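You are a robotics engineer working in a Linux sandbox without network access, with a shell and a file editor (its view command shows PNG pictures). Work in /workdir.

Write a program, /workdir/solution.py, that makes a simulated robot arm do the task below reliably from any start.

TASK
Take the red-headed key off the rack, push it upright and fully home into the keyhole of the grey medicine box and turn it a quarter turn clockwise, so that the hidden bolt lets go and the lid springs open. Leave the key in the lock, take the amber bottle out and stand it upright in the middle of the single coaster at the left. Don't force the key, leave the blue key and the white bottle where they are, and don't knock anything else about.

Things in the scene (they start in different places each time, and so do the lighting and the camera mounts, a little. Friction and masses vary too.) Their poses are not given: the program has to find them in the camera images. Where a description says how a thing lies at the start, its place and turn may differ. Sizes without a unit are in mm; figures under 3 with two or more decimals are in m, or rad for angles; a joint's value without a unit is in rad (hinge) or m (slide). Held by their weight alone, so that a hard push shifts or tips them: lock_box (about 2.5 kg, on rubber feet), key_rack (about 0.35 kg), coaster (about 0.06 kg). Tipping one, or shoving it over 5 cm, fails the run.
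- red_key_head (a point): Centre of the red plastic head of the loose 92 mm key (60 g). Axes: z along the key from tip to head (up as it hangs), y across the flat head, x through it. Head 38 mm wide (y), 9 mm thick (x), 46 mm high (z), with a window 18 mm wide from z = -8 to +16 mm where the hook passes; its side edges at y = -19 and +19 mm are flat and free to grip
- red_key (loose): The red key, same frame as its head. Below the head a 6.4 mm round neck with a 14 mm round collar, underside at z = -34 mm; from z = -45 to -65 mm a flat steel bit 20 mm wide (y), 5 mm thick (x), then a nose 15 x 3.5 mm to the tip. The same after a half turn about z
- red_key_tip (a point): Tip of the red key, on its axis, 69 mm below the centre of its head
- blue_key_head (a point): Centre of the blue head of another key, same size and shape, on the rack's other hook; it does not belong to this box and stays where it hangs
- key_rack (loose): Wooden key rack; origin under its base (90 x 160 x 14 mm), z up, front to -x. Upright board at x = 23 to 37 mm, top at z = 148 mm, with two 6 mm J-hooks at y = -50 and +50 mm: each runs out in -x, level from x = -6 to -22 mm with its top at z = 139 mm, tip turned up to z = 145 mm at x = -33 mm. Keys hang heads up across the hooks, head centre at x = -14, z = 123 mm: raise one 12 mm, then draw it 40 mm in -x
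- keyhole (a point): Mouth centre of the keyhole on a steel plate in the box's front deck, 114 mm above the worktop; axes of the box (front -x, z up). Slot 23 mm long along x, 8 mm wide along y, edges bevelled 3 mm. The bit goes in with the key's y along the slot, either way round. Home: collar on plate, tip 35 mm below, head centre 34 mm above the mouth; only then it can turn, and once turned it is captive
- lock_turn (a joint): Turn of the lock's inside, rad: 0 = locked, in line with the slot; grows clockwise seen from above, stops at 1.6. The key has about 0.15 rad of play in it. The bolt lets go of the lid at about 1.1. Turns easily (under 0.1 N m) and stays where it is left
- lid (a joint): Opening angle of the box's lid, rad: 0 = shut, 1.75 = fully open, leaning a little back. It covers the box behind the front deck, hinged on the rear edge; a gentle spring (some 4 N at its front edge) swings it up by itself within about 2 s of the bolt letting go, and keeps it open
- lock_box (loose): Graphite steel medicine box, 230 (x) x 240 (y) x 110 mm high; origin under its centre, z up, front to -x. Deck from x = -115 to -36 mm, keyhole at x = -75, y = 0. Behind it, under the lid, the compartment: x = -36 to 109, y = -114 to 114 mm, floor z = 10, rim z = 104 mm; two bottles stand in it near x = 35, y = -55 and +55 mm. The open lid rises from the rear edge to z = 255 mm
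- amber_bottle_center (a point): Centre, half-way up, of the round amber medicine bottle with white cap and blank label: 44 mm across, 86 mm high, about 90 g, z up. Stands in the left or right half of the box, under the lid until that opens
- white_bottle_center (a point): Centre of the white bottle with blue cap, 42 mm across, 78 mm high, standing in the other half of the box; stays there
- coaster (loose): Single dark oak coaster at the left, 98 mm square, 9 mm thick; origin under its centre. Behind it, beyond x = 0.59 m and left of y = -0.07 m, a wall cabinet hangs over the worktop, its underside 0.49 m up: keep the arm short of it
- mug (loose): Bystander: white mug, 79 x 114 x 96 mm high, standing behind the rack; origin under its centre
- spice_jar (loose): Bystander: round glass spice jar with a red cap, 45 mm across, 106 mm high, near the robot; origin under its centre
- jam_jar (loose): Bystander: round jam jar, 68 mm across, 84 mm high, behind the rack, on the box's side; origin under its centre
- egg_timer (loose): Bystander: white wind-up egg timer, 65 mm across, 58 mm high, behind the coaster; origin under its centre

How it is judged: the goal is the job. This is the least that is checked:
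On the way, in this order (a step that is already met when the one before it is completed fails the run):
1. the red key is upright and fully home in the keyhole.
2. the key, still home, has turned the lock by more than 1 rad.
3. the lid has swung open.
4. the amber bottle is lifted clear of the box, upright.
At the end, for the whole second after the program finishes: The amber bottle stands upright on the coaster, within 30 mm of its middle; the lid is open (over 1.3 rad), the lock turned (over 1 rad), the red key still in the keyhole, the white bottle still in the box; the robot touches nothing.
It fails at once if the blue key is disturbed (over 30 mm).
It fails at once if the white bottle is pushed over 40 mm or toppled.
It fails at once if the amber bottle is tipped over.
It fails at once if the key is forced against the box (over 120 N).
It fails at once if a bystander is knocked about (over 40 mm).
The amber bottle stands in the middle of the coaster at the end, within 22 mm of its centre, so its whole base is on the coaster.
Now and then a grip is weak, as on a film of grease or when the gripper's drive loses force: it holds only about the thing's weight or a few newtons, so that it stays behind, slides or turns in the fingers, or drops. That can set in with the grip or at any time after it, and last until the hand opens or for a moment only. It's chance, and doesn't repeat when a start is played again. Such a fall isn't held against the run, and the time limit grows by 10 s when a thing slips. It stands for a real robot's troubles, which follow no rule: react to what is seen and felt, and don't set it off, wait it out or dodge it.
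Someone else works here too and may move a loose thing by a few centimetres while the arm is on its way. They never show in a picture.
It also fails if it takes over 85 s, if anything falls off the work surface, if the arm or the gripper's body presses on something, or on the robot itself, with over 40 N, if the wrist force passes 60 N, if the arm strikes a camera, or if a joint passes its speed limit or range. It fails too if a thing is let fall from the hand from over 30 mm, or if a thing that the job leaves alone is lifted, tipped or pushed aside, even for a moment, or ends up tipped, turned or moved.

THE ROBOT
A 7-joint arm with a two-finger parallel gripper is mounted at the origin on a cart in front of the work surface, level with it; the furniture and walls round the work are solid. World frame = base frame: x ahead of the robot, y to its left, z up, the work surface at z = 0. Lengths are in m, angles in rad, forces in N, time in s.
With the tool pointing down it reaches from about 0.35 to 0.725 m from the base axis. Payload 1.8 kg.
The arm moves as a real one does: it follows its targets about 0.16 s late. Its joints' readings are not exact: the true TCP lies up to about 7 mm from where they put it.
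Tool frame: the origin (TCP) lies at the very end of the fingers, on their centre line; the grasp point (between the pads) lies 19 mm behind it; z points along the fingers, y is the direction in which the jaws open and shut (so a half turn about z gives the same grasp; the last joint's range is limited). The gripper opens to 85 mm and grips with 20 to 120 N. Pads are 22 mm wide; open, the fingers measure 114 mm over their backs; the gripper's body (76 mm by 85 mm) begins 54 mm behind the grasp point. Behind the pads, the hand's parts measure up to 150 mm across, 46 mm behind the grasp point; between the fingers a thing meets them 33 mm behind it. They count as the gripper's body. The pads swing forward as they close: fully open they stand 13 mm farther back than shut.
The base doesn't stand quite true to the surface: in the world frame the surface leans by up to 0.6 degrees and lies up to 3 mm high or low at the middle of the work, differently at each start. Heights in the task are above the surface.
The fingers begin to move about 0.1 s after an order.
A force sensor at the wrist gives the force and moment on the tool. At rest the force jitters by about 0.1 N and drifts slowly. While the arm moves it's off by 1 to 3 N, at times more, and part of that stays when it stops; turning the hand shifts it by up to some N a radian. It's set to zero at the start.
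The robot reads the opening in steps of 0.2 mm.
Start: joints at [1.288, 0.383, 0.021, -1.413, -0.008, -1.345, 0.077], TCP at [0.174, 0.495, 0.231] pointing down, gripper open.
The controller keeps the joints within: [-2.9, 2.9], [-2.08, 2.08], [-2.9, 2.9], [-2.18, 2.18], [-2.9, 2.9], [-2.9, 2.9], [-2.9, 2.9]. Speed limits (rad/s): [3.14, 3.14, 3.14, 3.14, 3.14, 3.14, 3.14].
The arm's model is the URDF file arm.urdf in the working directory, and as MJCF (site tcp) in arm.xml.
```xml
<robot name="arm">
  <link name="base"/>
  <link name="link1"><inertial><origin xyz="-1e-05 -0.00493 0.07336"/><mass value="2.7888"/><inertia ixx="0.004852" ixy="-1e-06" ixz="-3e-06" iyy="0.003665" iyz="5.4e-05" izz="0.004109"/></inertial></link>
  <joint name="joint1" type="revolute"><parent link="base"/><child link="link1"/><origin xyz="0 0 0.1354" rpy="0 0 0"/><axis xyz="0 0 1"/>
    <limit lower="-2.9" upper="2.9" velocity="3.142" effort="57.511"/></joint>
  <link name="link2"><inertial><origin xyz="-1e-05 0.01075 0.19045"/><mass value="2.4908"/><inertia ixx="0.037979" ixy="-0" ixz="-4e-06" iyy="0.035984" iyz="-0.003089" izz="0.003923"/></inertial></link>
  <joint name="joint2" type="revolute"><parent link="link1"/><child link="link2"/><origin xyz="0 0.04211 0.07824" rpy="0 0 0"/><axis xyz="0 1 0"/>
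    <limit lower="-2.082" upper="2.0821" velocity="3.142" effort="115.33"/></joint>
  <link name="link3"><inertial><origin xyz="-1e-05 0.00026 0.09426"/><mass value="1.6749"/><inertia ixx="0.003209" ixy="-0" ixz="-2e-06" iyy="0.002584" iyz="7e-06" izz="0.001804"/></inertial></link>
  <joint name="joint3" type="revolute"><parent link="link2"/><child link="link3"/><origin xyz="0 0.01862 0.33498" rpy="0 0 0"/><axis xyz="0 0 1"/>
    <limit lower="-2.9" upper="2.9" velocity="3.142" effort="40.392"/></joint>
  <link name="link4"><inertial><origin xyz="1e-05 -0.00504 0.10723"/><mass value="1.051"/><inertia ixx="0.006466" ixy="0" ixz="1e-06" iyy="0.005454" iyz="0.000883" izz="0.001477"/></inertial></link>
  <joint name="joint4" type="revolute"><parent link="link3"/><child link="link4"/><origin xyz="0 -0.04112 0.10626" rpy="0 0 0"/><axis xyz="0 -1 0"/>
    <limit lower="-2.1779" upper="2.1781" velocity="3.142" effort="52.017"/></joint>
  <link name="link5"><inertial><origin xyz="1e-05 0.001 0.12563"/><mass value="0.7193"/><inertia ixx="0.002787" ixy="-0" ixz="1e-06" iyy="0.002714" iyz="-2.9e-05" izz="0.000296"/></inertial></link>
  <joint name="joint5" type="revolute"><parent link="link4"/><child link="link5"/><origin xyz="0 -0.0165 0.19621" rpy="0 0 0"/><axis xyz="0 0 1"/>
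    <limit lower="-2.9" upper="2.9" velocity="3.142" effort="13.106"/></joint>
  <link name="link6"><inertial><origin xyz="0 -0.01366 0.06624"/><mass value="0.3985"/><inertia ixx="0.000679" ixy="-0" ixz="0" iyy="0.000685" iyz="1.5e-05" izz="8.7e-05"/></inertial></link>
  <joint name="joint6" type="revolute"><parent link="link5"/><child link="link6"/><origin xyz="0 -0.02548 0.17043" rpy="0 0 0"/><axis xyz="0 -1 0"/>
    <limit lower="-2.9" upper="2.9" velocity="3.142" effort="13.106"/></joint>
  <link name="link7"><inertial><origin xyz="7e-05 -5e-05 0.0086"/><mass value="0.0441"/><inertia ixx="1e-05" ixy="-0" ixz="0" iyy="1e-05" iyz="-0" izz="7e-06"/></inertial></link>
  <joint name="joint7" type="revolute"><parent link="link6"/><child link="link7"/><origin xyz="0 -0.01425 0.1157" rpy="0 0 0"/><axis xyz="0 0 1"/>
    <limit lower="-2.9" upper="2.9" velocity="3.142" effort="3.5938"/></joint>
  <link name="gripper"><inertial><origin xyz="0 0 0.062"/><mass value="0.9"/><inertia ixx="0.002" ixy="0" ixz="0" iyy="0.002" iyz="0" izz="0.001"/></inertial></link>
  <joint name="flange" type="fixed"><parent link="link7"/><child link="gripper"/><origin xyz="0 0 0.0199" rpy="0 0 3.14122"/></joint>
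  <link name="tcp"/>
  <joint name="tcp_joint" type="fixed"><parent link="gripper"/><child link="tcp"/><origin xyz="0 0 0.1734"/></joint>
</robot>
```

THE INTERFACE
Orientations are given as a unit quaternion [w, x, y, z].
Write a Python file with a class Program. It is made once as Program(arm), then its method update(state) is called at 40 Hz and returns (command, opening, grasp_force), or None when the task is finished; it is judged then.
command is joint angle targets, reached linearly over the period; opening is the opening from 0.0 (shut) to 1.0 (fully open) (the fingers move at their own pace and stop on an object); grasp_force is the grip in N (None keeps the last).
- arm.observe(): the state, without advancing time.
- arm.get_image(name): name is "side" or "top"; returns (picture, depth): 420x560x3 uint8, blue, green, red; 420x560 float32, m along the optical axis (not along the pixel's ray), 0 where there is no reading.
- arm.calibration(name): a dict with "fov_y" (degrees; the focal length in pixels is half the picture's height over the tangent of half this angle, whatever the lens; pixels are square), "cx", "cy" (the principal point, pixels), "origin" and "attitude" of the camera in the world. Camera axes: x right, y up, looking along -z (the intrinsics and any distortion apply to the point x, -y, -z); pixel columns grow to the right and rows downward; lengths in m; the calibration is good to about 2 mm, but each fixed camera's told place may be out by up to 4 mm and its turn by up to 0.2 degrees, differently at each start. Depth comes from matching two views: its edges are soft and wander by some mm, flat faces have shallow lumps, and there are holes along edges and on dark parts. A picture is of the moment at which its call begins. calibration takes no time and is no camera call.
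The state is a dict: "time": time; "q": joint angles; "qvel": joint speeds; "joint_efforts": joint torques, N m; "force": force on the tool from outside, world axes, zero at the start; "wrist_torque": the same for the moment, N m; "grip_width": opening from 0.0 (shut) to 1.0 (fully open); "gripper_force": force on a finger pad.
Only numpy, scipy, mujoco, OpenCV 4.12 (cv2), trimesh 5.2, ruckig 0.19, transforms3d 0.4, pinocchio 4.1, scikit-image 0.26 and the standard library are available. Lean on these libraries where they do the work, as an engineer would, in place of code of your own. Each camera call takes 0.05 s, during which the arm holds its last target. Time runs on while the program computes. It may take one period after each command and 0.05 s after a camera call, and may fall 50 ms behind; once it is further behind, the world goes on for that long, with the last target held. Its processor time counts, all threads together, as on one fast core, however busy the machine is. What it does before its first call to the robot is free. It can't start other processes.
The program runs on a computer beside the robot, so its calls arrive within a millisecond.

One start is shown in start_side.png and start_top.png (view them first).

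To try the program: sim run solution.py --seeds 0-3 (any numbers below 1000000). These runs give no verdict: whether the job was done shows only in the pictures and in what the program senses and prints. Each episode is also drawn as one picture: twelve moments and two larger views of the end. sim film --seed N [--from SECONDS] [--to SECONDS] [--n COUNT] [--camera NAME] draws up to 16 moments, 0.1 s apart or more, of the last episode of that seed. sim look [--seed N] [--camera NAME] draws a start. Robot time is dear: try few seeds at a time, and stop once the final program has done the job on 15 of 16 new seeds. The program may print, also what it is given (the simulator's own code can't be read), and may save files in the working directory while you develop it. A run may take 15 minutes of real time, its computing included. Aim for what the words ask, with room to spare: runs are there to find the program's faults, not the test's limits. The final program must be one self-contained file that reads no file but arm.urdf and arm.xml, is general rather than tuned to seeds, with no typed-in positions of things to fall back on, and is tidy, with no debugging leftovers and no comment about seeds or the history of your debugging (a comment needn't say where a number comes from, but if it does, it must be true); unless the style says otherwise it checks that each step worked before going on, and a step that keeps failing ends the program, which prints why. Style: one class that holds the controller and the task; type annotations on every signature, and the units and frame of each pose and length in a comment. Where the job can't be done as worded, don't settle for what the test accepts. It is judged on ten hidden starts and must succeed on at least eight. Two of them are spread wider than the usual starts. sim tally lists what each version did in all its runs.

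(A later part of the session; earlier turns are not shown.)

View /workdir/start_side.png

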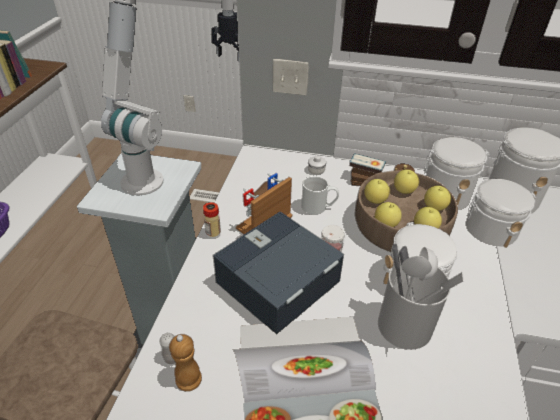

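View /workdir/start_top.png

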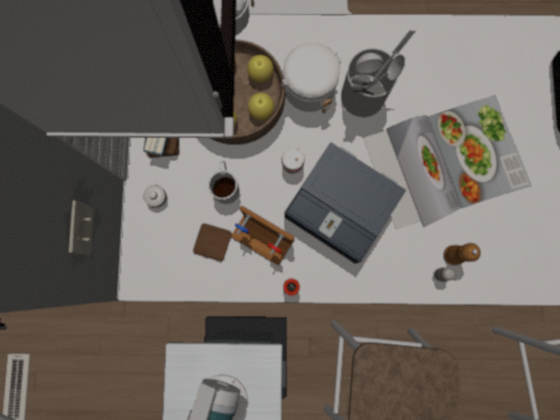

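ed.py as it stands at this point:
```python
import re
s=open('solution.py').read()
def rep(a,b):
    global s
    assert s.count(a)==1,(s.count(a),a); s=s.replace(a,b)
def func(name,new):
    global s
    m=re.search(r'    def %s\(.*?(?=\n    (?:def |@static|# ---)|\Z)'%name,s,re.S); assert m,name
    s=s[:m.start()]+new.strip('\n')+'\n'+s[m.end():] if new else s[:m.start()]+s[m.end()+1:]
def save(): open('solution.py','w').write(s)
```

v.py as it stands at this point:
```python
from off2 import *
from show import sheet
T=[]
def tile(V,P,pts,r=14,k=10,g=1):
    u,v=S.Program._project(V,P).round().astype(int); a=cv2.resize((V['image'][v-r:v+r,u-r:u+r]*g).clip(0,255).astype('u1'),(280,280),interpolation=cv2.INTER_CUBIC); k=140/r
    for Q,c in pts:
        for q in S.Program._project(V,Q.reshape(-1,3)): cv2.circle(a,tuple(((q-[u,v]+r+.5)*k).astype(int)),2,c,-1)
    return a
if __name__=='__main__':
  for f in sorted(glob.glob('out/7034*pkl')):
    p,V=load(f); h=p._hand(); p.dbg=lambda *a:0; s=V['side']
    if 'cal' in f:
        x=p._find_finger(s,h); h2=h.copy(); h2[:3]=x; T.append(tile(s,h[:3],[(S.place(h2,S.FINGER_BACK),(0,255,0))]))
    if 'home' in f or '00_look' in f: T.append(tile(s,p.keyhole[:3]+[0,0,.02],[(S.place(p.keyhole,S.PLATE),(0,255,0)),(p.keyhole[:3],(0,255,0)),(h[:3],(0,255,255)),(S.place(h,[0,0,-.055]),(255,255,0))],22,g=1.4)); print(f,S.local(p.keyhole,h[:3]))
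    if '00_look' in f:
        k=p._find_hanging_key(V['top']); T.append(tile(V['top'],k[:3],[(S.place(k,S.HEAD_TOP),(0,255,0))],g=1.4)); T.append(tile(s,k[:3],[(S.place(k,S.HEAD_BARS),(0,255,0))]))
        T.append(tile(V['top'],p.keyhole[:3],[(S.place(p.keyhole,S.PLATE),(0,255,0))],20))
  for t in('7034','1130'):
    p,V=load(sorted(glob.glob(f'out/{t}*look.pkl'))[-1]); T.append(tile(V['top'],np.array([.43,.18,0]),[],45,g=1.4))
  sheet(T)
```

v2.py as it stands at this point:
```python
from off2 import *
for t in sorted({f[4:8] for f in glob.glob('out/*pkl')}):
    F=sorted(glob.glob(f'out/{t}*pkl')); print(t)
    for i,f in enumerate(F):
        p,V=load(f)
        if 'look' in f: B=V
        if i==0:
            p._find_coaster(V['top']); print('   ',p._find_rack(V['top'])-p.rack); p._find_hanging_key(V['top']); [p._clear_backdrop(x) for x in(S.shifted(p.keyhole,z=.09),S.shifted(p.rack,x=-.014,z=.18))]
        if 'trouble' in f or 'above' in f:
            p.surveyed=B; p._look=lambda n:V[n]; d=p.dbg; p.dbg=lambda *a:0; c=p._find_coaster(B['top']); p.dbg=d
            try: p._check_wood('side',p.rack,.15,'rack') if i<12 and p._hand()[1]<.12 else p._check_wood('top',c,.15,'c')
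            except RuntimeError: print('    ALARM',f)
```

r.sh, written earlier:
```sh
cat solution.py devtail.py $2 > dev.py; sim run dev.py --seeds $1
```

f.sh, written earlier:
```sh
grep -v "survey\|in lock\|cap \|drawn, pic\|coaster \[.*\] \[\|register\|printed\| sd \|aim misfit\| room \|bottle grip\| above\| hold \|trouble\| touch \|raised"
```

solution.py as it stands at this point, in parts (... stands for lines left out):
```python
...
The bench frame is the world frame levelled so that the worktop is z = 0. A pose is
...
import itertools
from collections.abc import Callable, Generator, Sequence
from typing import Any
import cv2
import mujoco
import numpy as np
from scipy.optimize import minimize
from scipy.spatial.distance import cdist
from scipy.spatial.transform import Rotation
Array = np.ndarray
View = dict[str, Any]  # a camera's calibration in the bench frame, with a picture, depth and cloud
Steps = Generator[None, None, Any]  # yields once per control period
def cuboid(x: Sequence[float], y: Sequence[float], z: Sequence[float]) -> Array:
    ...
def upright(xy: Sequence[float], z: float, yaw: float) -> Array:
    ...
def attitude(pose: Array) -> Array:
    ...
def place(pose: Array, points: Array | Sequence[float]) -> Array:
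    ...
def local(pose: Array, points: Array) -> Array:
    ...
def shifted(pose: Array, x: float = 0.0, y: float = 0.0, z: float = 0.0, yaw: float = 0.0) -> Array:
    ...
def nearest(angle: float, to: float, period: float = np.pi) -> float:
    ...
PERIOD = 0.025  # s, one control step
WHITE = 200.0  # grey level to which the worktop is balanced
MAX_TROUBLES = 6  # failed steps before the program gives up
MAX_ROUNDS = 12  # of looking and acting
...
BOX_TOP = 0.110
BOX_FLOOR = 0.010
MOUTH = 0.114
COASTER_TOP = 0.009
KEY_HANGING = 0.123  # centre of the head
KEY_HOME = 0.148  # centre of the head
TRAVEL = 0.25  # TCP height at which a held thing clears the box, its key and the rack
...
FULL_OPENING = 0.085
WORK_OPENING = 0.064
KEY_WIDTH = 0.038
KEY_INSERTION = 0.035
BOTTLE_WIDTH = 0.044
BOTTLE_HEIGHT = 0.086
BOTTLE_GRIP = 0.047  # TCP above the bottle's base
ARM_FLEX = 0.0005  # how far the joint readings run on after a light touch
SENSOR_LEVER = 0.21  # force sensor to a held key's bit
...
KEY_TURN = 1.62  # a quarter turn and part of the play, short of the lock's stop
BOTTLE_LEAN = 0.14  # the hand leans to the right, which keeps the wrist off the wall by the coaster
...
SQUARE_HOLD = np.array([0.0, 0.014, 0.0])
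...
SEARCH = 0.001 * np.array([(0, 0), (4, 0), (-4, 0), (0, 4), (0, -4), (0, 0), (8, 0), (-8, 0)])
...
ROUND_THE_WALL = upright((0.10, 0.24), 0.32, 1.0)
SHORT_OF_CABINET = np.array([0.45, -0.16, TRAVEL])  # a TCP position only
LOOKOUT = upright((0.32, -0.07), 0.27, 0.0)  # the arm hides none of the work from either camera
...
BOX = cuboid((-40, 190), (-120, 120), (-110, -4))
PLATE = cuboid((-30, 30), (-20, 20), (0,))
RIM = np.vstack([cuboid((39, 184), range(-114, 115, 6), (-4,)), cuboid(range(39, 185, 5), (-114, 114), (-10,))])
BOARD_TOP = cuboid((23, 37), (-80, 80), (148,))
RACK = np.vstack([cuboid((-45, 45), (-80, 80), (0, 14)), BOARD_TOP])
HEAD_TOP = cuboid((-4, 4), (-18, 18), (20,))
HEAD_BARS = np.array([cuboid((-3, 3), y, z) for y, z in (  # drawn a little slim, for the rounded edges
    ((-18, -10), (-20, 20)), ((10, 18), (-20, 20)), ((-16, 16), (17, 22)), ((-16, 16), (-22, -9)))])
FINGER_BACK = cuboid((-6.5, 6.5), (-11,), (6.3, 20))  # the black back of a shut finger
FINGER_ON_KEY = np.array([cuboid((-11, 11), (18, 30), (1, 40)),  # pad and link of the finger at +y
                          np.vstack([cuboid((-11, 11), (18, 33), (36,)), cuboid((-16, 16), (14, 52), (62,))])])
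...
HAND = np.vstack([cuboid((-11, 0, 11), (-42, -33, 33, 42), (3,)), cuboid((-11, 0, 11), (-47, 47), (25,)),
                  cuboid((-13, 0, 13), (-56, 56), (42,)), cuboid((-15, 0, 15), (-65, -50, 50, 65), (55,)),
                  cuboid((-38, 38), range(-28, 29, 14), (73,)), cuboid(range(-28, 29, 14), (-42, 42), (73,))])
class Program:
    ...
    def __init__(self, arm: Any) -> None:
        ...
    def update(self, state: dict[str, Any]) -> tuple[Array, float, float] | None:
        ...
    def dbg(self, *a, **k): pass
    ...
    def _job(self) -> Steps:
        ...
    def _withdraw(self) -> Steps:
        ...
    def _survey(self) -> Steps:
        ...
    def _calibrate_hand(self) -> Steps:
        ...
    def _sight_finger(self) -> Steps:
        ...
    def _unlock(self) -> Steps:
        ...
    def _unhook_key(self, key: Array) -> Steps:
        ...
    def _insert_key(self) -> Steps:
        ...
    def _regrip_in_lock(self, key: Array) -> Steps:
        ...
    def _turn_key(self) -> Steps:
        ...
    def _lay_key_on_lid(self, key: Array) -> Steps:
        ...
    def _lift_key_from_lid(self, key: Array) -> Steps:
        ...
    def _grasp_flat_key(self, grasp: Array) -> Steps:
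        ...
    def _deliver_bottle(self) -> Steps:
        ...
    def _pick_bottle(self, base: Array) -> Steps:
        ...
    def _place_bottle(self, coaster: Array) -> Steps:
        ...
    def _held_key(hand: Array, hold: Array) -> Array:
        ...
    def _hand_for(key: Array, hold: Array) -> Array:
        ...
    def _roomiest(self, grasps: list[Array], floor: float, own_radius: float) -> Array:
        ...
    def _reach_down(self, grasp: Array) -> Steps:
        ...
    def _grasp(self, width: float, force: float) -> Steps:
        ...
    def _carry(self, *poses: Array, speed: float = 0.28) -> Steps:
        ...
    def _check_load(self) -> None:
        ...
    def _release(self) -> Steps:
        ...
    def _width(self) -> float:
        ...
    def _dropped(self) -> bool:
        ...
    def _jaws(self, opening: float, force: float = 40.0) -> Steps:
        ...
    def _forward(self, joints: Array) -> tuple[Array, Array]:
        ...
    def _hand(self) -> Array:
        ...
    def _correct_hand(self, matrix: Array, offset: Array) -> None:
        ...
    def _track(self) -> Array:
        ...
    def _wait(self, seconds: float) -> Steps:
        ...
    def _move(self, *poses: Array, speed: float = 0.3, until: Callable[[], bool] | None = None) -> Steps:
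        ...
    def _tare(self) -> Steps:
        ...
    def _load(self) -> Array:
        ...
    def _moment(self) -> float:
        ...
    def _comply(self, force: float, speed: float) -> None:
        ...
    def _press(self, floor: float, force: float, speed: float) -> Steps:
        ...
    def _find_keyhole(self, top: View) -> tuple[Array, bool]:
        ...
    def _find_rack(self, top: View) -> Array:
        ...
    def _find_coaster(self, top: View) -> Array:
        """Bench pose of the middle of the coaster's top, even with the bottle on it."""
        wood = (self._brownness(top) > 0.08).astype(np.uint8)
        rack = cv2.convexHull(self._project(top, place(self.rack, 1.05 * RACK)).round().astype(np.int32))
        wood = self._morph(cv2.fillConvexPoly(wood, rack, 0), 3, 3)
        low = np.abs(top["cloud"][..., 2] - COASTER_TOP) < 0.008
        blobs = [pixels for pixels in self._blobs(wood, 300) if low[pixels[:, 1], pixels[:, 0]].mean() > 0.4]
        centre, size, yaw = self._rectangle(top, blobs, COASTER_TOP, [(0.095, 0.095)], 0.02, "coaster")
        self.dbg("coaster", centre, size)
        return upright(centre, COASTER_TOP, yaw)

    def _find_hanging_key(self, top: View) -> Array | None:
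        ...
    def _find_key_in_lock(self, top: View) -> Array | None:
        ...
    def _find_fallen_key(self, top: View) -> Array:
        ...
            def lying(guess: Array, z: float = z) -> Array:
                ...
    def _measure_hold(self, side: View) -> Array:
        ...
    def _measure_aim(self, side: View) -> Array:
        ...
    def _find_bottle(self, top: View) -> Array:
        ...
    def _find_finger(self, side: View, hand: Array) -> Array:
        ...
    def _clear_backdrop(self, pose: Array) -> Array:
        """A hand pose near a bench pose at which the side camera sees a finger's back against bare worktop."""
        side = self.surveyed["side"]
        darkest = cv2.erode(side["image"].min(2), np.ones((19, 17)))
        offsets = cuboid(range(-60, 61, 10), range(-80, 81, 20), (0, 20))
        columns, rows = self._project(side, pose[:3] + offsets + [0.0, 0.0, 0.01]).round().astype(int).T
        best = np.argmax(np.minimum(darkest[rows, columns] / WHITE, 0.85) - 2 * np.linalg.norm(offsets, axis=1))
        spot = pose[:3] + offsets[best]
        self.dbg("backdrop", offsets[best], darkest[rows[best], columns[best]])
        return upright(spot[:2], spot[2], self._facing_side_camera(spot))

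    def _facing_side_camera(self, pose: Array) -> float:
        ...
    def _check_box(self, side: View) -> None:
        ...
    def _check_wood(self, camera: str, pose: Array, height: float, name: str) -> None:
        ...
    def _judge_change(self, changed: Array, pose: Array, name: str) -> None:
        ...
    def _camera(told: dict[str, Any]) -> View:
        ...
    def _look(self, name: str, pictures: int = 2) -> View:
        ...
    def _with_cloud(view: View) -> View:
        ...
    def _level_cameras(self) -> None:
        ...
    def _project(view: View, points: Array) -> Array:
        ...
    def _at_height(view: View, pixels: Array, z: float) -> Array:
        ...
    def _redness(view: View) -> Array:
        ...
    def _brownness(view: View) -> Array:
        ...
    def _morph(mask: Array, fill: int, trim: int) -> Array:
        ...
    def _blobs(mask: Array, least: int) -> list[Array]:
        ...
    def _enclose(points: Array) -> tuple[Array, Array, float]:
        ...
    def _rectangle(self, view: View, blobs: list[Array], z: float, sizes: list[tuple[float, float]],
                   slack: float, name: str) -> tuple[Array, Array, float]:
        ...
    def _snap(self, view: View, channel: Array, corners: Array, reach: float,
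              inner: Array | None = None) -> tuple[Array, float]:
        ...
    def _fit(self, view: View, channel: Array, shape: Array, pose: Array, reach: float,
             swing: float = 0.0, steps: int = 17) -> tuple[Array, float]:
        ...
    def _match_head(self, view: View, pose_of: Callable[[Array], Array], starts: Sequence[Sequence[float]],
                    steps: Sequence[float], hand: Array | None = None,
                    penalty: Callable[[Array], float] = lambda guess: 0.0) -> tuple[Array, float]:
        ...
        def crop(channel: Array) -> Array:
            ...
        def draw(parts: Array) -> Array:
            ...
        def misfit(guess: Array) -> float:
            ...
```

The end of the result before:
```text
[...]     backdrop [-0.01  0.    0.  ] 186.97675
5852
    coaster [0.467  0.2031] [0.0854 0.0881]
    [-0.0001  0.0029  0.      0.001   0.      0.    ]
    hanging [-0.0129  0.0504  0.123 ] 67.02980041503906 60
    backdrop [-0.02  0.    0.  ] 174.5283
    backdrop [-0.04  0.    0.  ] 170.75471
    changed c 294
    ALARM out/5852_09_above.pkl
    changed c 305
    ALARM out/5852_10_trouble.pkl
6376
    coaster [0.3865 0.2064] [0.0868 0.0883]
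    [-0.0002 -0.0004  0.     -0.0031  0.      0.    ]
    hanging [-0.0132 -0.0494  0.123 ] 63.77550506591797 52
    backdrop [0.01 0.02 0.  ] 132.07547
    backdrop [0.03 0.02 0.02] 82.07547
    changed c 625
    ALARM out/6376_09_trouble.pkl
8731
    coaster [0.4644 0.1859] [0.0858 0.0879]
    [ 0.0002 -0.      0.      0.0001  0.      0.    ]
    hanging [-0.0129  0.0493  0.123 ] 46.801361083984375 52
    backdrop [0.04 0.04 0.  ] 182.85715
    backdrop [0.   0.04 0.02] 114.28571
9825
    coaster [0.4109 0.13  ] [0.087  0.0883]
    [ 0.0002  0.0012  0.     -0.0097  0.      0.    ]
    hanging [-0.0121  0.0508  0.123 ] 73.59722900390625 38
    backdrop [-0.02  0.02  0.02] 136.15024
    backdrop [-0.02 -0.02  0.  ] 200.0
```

```bash
cd /workdir; python3 - <<'E'
from ed import *
rep('[(0.095, 0.095)]','[(0.09, 0.09)]')
rep('''        side = self.surveyed["side"]
        darkest = cv2.erode(side["image"].min(2), np.ones((19, 17)))''','''        side = self.cameras["side"]
        darkest = cv2.erode(self.first["side"]["image"].min(2), np.ones((13, 15)))''')
rep('offsets + [0.0, 0.0, 0.01])','offsets + [0.0, 0.0, 0.008])')
save()
E
sed -i 's/| sd \\//; s/grep -v "/grep -v "measure\\|hanging\\|drawn\\|/' f.sh; cat f.sh; mv out out3; mkdir out; sh r.sh 7,8,10,11,13,15,16,17 >run.txt; sh f.sh <run.txt
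```

```text
grep -v "measure\|hanging\|drawn\|survey\|in lock\|cap \|drawn, pic\|coaster \[.*\] \[\|register\|printed\|aim misfit\| room \|bottle grip\| above\| hold \|trouble\| touch \|raised"
seed 7: ran (45.15 s)
  peaks (forces smoothed over 0.04 s; joint_speed as a share of its limit): {'wrist_N': 16.79, 'joint_speed': 0.71}
    tag 4297
    5.8 backdrop [-0.02 -0.02  0.  ] 195.8042
    8.3 sd [0.1244 0.2451] 0.3099
    8.3 finger (0.0036+0.0045j)
    8.3 backdrop [-0.04 -0.08  0.  ] 199.0676
    10.9 sd [0.3368 0.6205] 0.3797
    10.9 finger (-0.0004+0.0037j)
    14.3 grasp 0.0365 79.5723 [ 0.1611  0.0809  2.964   0.0549  0.0269 -0.0046]
    20.3 aim [-0.0004 -0.0031  0.      0.      0.     -0.0002] try [0. 0.]
    22.9 pressed True [-0.0012  0.0001  0.0011] [-2.1299  1.2819 16.4485  0.3516  0.4203  0.0218]
    25.9 turned False [-1.292  -2.0669 10.8333 -0.0387  0.0148  0.066 ] 0.0365
    33.2 grasp 0.0405 61.0653 [-0.0846  0.0959  6.0162  0.1023  0.0579  0.0105]
    40.7 placed True [ 0.0014  0.0006 -0.0009  0.0003 -0.002  -0.004 ] [-1.5942 -1.4945 12.7703  0.1462  0.4228  0.0545]
    Done at 43.5 s: the box is open and the bottle is on the coaster
seed 8: ran (43.73 s, 0.05 s of it while the program computed)
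  peaks (forces smoothed over 0.04 s; joint_speed as a share of its limit): {'wrist_N': 17.4, 'joint_speed': 0.71}; upsets: ['coaster was moved 16 mm at 13.4 s']
    tag 5405
    5.7 backdrop [0.03 0.02 0.02] 198.6047
    8.0 sd [0.0984 0.3099] 0.3715
    8.0 finger (0.0005+0.0031j)
    8.0 backdrop [0. 0. 0.] 198.1395
    10.3 sd [0.4804 0.5725] 0.3458
    10.3 finger (-0.0011+0.0028j)
    13.9 grasp 0.0365 79.6456 [ 0.0354  0.4687  2.1898 -0.016   0.005  -0.0003]
    19.9 aim [-0.0001  0.0007  0.      0.      0.     -0.0016] try [0. 0.]
    22.5 pressed True [-0.0003 -0.     -0.0001] [-1.6241  1.6722 16.4067  0.4079  0.4526  0.0029]
    25.4 turned False [-1.6883  4.3737  7.7905  0.0988  0.0893  0.036 ] 0.0365
    32.1 grasp 0.0405 60.8755 [-0.4829  0.4019  7.0454  0.2256  0.0137  0.0281]
    39.2 placed True [ 0.0013  0.0004  0.0004 -0.0108 -0.0016 -0.0021] [-1.4415 -0.1972 11.121   0.2116  0.498   0.0454]
    Done at 42.1 s: the box is open and the bottle is on the coaster
seed 10: ran (44.03 s)
  peaks (forces smoothed over 0.04 s; joint_speed as a share of its limit): {'wrist_N': 17.49, 'joint_speed': 0.71}
    tag 8731
    5.8 backdrop [0. 0. 0.] 197.5124
    8.2 sd [0.1815 0.5182] 0.3003
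    8.2 finger (0.0024+0.0051j)
    8.2 backdrop [0.   0.04 0.02] 114.9254
    10.8 sd [0.2879 1.2365] 0.3021
    10.8 finger (-0.0013+0.0064j)
    13.9 grasp 0.0365 79.6308 [ 0.0578  0.3452  2.7419  0.0642 -0.0009  0.0195]
    19.3 aim [-0.0004 -0.0007  0.      0.      0.     -0.    ] try [0. 0.]
    21.9 pressed True [-0.0006  0.      0.0014] [-2.1438  1.1869 16.6974  0.3783  0.5148 -0.0155]
    24.8 turned False [ 1.5127  0.7614 10.9346  0.0181  0.004   0.0442] 0.0365
    32.1 grasp 0.0407 60.6306 [ 0.6507 -0.4469  5.9388  0.1042 -0.0092  0.0097]
    39.6 placed True [ 0.0014  0.0006 -0.0023 -0.0001 -0.0023 -0.0039] [-1.378  -0.4301 13.1076  0.2197  0.5486  0.0674]
    Done at 42.4 s: the box is open and the bottle is on the coaster
seed 11: ran (45.3 s)
  peaks (forces smoothed over 0.04 s; joint_speed as a share of its limit): {'wrist_N': 18.47, 'joint_speed': 0.71}
    tag 2988
    5.8 backdrop [-0.01  0.    0.  ] 242.042
    8.3 sd [0.1035 0.3389] 0.4207
    8.3 finger (-0.0042+0.0051j)
    8.3 backdrop [0.   0.02 0.02] 249.2493
    10.8 sd [0.2607 0.9811] 0.4729
    10.8 finger (-0.0071+0.0068j)
    14.6 grasp 0.0365 79.4257 [ 0.0954 -0.0381  3.4232  0.0415 -0.0217  0.0075]
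    20.7 aim [-0.001  -0.0024  0.      0.      0.     -0.    ] try [0. 0.]
    23.4 pressed True [ 0.0005 -0.0015  0.0004] [-2.3401  2.6638 17.2904  0.4326  0.4983 -0.0181]
    26.3 turned False [-0.9571  1.5774  8.0472 -0.0152  0.0075  0.0519] 0.0365
    33.6 grasp 0.0407 60.6557 [ 0.3827 -0.7481  5.8039  0.1228  0.0184 -0.0175]
    40.9 placed True [ 0.0012  0.0009 -0.0011  0.001  -0.0016 -0.0035] [-1.6063 -0.7534 13.4861  0.262   0.5201  0.054 ]
    Done at 43.7 s: the box is open and the bottle is on the coaster
seed 13: ran (54.55 s, 0.05 s of it while the program computed)
  peaks (forces smoothed over 0.04 s; joint_speed as a share of its limit): {'wrist_N': 20.38, 'joint_speed': 0.71}; upsets: ['coaster was moved 32 mm at 42.6 s']
    tag 6376
    5.6 backdrop [0.01 0.   0.  ] 200.463
    8.1 sd [0.1145 0.1937] 0.3631
    8.1 finger (0.0029+0.006j)
    8.1 backdrop [-0.05 -0.08  0.  ] 200.0
    10.3 sd [0.2031 0.59  ] 0.3967
    10.3 finger (0.0012+0.0073j)
    13.8 grasp 0.0367 78.969 [ 0.041   0.9315  4.673   0.1491  0.022  -0.006 ]
    19.5 aim [ 0.0006 -0.0055  0.      0.      0.      0.013 ] try [0. 0.]
    20.7 pressed True [0.0013 0.0002 0.0372] [-1.3984  1.9113 14.9178  0.6624  0.3768  0.0123]
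    23.1 aim [ 0.     -0.0047  0.      0.      0.      0.0342] try [0.004 0.   ]
    24.4 pressed True [-0.0013  0.0008  0.0373] [-3.2547  2.3446 14.6735  0.5118  0.8079 -0.0269]
    26.8 aim [ 0.0004 -0.0052  0.      0.      0.      0.0328] try [-0.004  0.   ]
    29.3 pressed True [ 0.0004 -0.0001  0.0022] [-3.5506  4.3389 20.1416  0.9167  0.6799  0.0084]
    32.2 turned False [ 2.5808  1.5658  8.5191  0.0766 -0.1546 -0.0242] 0.0365
    39.4 grasp 0.0407 61.1689 [ 0.5563 -0.6263  4.7636  0.0685  0.0278  0.0085]
    43.0 changed coaster or the rack 565
    43.0 s: the coaster or the rack seems to have been moved
    50.1 placed True [ 0.0011  0.0005 -0.0017 -0.0008 -0.0022 -0.0024] [-2.4805 -1.0006 16.3469  0.1905  0.7571  0.0773]
    Done at 53.0 s: the box is open and the bottle is on the coaster
seed 15: ran (44.29 s, 0.07 s of it while the program computed)
  peaks (forces smoothed over 0.04 s; joint_speed as a share of its limit): {'wrist_N': 21.42, 'joint_speed': 0.71}
    tag 6216
    5.8 backdrop [0.02 0.   0.  ] 199.5122
    8.3 sd [0.1857 0.2041] 0.3602
    8.3 finger (0.0001+0.0074j)
    8.3 backdrop [-0.04  0.    0.  ] 199.5062
    10.7 sd [0.1854 0.6754] 0.3862
    10.7 finger (-0.0019+0.0089j)
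    14.0 grasp 0.0367 78.857 [ 0.1322  0.5176  3.4612  0.1148  0.0224 -0.0043]
    19.4 aim [0.0008 0.0004 0.     0.     0.     0.0018] try [0. 0.]
    22.1 pressed True [-0.0007 -0.0003  0.0003] [-3.084   3.5141 19.5339  0.7824  0.628   0.0117]
    25.0 turned False [ 1.0606 -1.2496 10.0378  0.2016 -0.0888  0.0126] 0.0367
    32.4 grasp 0.0407 60.5536 [ 0.8884 -0.6181  6.9004  0.1525 -0.0877 -0.0271]
    39.8 placed True [ 0.0012  0.0005 -0.0009 -0.     -0.002  -0.0031] [-2.0299 -1.1307 12.9288  0.1735  0.586   0.0667]
    Done at 42.7 s: the box is open and the bottle is on the coaster
seed 16: ran (45.13 s, 0.05 s of it while the program computed)
  peaks (forces smoothed over 0.04 s; joint_speed as a share of its limit): {'wrist_N': 19.01, 'joint_speed': 0.71}; upsets: ['coaster was moved 20 mm at 11.9 s']
    tag 8091
    5.7 backdrop [ 0.   -0.02  0.  ] 175.6322
    8.2 sd [0.3327 0.4513] 0.3502
    8.2 finger (-0.0006+0.0017j)
    8.2 backdrop [-0.06 -0.08  0.02] 146.1358
    10.7 sd [0.2874 0.5869] 0.3464
    10.7 finger (-0.0032+0.0016j)
    14.2 grasp 0.0365 79.3794 [ 0.37   -0.3324  3.0609  0.0442 -0.0107  0.0023]
    19.9 aim [-0.0003 -0.0024  0.      0.      0.     -0.0031] try [0. 0.]
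    22.6 pressed True [-0.0001 -0.0008 -0.    ] [-3.0669  2.3079 17.086   0.5173  0.5951 -0.0115]
    25.6 turned False [-2.1577  2.2364  7.5726  0.1016  0.0816 -0.0253] 0.0365
    32.9 grasp 0.0405 60.7874 [-0.3488  0.0713  2.5594 -0.0783 -0.0501  0.0041]
    40.7 placed True [ 0.0012  0.0013  0.0001  0.0027 -0.0017 -0.0043] [-0.876  -0.4146 11.5445  0.1112  0.2265  0.0358]
    Done at 43.5 s: the box is open and the bottle is on the coaster
seed 17: ran (44.05 s)
  peaks (forces smoothed over 0.04 s; joint_speed as a share of its limit): {'wrist_N': 16.51, 'joint_speed': 0.68}
    tag 4383
    5.7 backdrop [-0.06  0.    0.  ] 198.995
    8.2 sd [0.1171 0.2296] 0.3726
    8.2 finger (-0.0017+0.0065j)
    8.2 backdrop [-0.02  0.    0.02] 172.3618
    10.7 sd [0.3893 0.7004] 0.4206
    10.7 finger (-0.0044+0.0059j)
    13.9 grasp 0.0365 79.5335 [-0.1785  0.4388  2.6529  0.0833  0.0129 -0.0189]
    19.6 aim [ 0.0004 -0.0031  0.      0.      0.      0.0011] try [0. 0.]
    22.3 pressed True [-0.0009  0.0002  0.0009] [-2.2076  1.6895 15.9424  0.3465  0.4518  0.0052]
    25.2 turned False [ 1.2266 -1.3493 11.0237  0.025   0.0845  0.1356] 0.0365
    32.4 grasp 0.0405 60.9132 [-0.1261  1.3406  5.7562  0.2106 -0.0005  0.028 ]
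    39.6 placed True [ 0.0016  0.0007 -0.0011  0.0008 -0.0019 -0.0046] [-1.7915 -0.5032 13.7722  0.2496  0.3366  0.0711]
    Done at 42.5 s: the box is open and the bottle is on the coaster
8 run
```

```bash
cd /workdir; awk '/^seed 13/,/^seed 15/' run.txt | sed -n 1,36p | cut -c1-170; grep -h "measure" run.txt | head -30; cat > v2.py <<'E'
from v import *
T=[]
for f in sorted(glob.glob('out/6376*pkl')):
    if any(k in f for k in('hold','aim','home')):
        p,V=load(f); h=p._hand(); k=p._held_key(h,p.hold)
        T.append(tile(V['side'],k[:3]-[0,0,.025],[(S.place(k,[0,0,-.069]),(0,255,255)),(S.place(k,[0,0,-.034]),(0,255,255)),(S.place(k,S.HEAD_BARS[3]),(0,255,0)),(p.keyhole[:3],(255,0,255))],22,g=1.4))
sheet([cv2.resize(t,None,fx=1.5,fy=1.5) for t in T],3)
E
python3 v2.py
```

View /workdir/pics/a.png

```text
seed 13: ran (54.55 s, 0.05 s of it while the program computed)
  peaks (forces smoothed over 0.04 s; joint_speed as a share of its limit): {'wrist_N': 20.38, 'joint_speed': 0.71}; upsets: ['coaster was moved 32 mm at 42.6 s']
  printed:
    tag 6376
    0.0 register [ 0.0057 -0.0041] 75.8018
    2.4 survey [ 0.4455 -0.3005  0.114  -0.4849] False [ 0.4907 -0.065   0.     -0.4224]
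    5.6 touch 0.0038 [-1.5301  1.2502 11.1994  0.1784  0.2494  0.006 ]
    5.6 backdrop [0.01 0.   0.  ] 200.463
    8.1 sd [0.1145 0.1937] 0.3631
    8.1 finger (0.0029+0.006j)
    8.1 backdrop [-0.05 -0.08  0.  ] 200.0
    10.3 sd [0.2031 0.59  ] 0.3967
    10.3 finger (0.0012+0.0073j)
    10.3 in lock [0.0089 0.0084] 1.7854 0.0
    10.3 hanging [-0.0131 -0.0488  0.123 ] 64.6082 41
    13.8 grasp 0.0367 78.969 [ 0.041   0.9315  4.673   0.1491  0.022  -0.006 ]
    14.4 raised [ 0.0586  0.2274 -0.5467 -0.0101 -0.0105 -0.008 ]
    15.8 drawn [-0.0353  0.      0.013 ]
    18.4 measure [-0.0006  0.0104 -0.0039] 0.0558
    18.4 hold [0.    0.014 0.   ]
    19.5 aim misfit 0.0676
    19.5 aim [ 0.0006 -0.0055  0.      0.      0.      0.013 ] try [0. 0.]
    20.7 pressed True [0.0013 0.0002 0.0372] [-1.3984  1.9113 14.9178  0.6624  0.3768  0.0123]
    20.7 measure [-0.0014  0.011   0.0001] 0.0625
    22.1 measure [-0.0014  0.0111 -0.0013] 0.059
    22.1 hold [0.    0.014 0.   ]
    23.1 aim misfit 0.0865
    23.1 aim [ 0.     -0.0047  0.      0.      0.      0.0342] try [0.004 0.   ]
    24.4 pressed True [-0.0013  0.0008  0.0373] [-3.2547  2.3446 14.6735  0.5118  0.8079 -0.0269]
    24.4 measure [-0.0015  0.0108  0.0011] 0.0632
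    25.7 measure [-0.0006  0.0106 -0.0058] 0.07
    25.7 hold [0.    0.014 0.   ]
    26.8 aim misfit 0.0703
    26.8 aim [ 0.0004 -0.0052  0.      0.      0.      0.0328] try [-0.004  0.   ]
    29.3 pressed True [ 0.0004 -0.0001  0.0022] [-3.5506  4.3389 20.1416  0.9167  0.6799  0.0084]
    29.3 measure [-0.0016  0.0108 -0.0004] 0.0481
    19.2 measure [-0.0008  0.0126 -0.0213] 0.0381
    22.9 measure [-0.0021  0.0134 -0.0013] 0.042
    18.8 measure [0.0001 0.0143 0.0006] 0.0493
    22.5 measure [-0.      0.0152 -0.0003] 0.0308
    18.2 measure [-0.0007  0.0134 -0.0022] 0.0525
    21.9 measure [-0.0007  0.0144  0.0004] 0.0514
    19.6 measure [-0.0013  0.0123 -0.    ] 0.0399
    23.4 measure [-0.0021  0.0136 -0.0006] 0.0486
    18.4 measure [-0.0006  0.0104 -0.0039] 0.0558
    20.7 measure [-0.0014  0.011   0.0001] 0.0625
    22.1 measure [-0.0014  0.0111 -0.0013] 0.059
    24.4 measure [-0.0015  0.0108  0.0011] 0.0632
    25.7 measure [-0.0006  0.0106 -0.0058] 0.07
    29.3 measure [-0.0016  0.0108 -0.0004] 0.0481
    18.3 measure [-0.0001  0.0137 -0.0016] 0.064
    22.1 measure [ 0.0003  0.0151 -0.0028] 0.0431
    18.9 measure [-0.0018  0.0126 -0.0089] 0.0621
    22.6 measure [-0.0017  0.013  -0.0085] 0.0444
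    18.5 measure [-0.0003  0.0115 -0.0005] 0.0302
    22.3 measure [-0.001   0.0124 -0.0116] 0.0418
```

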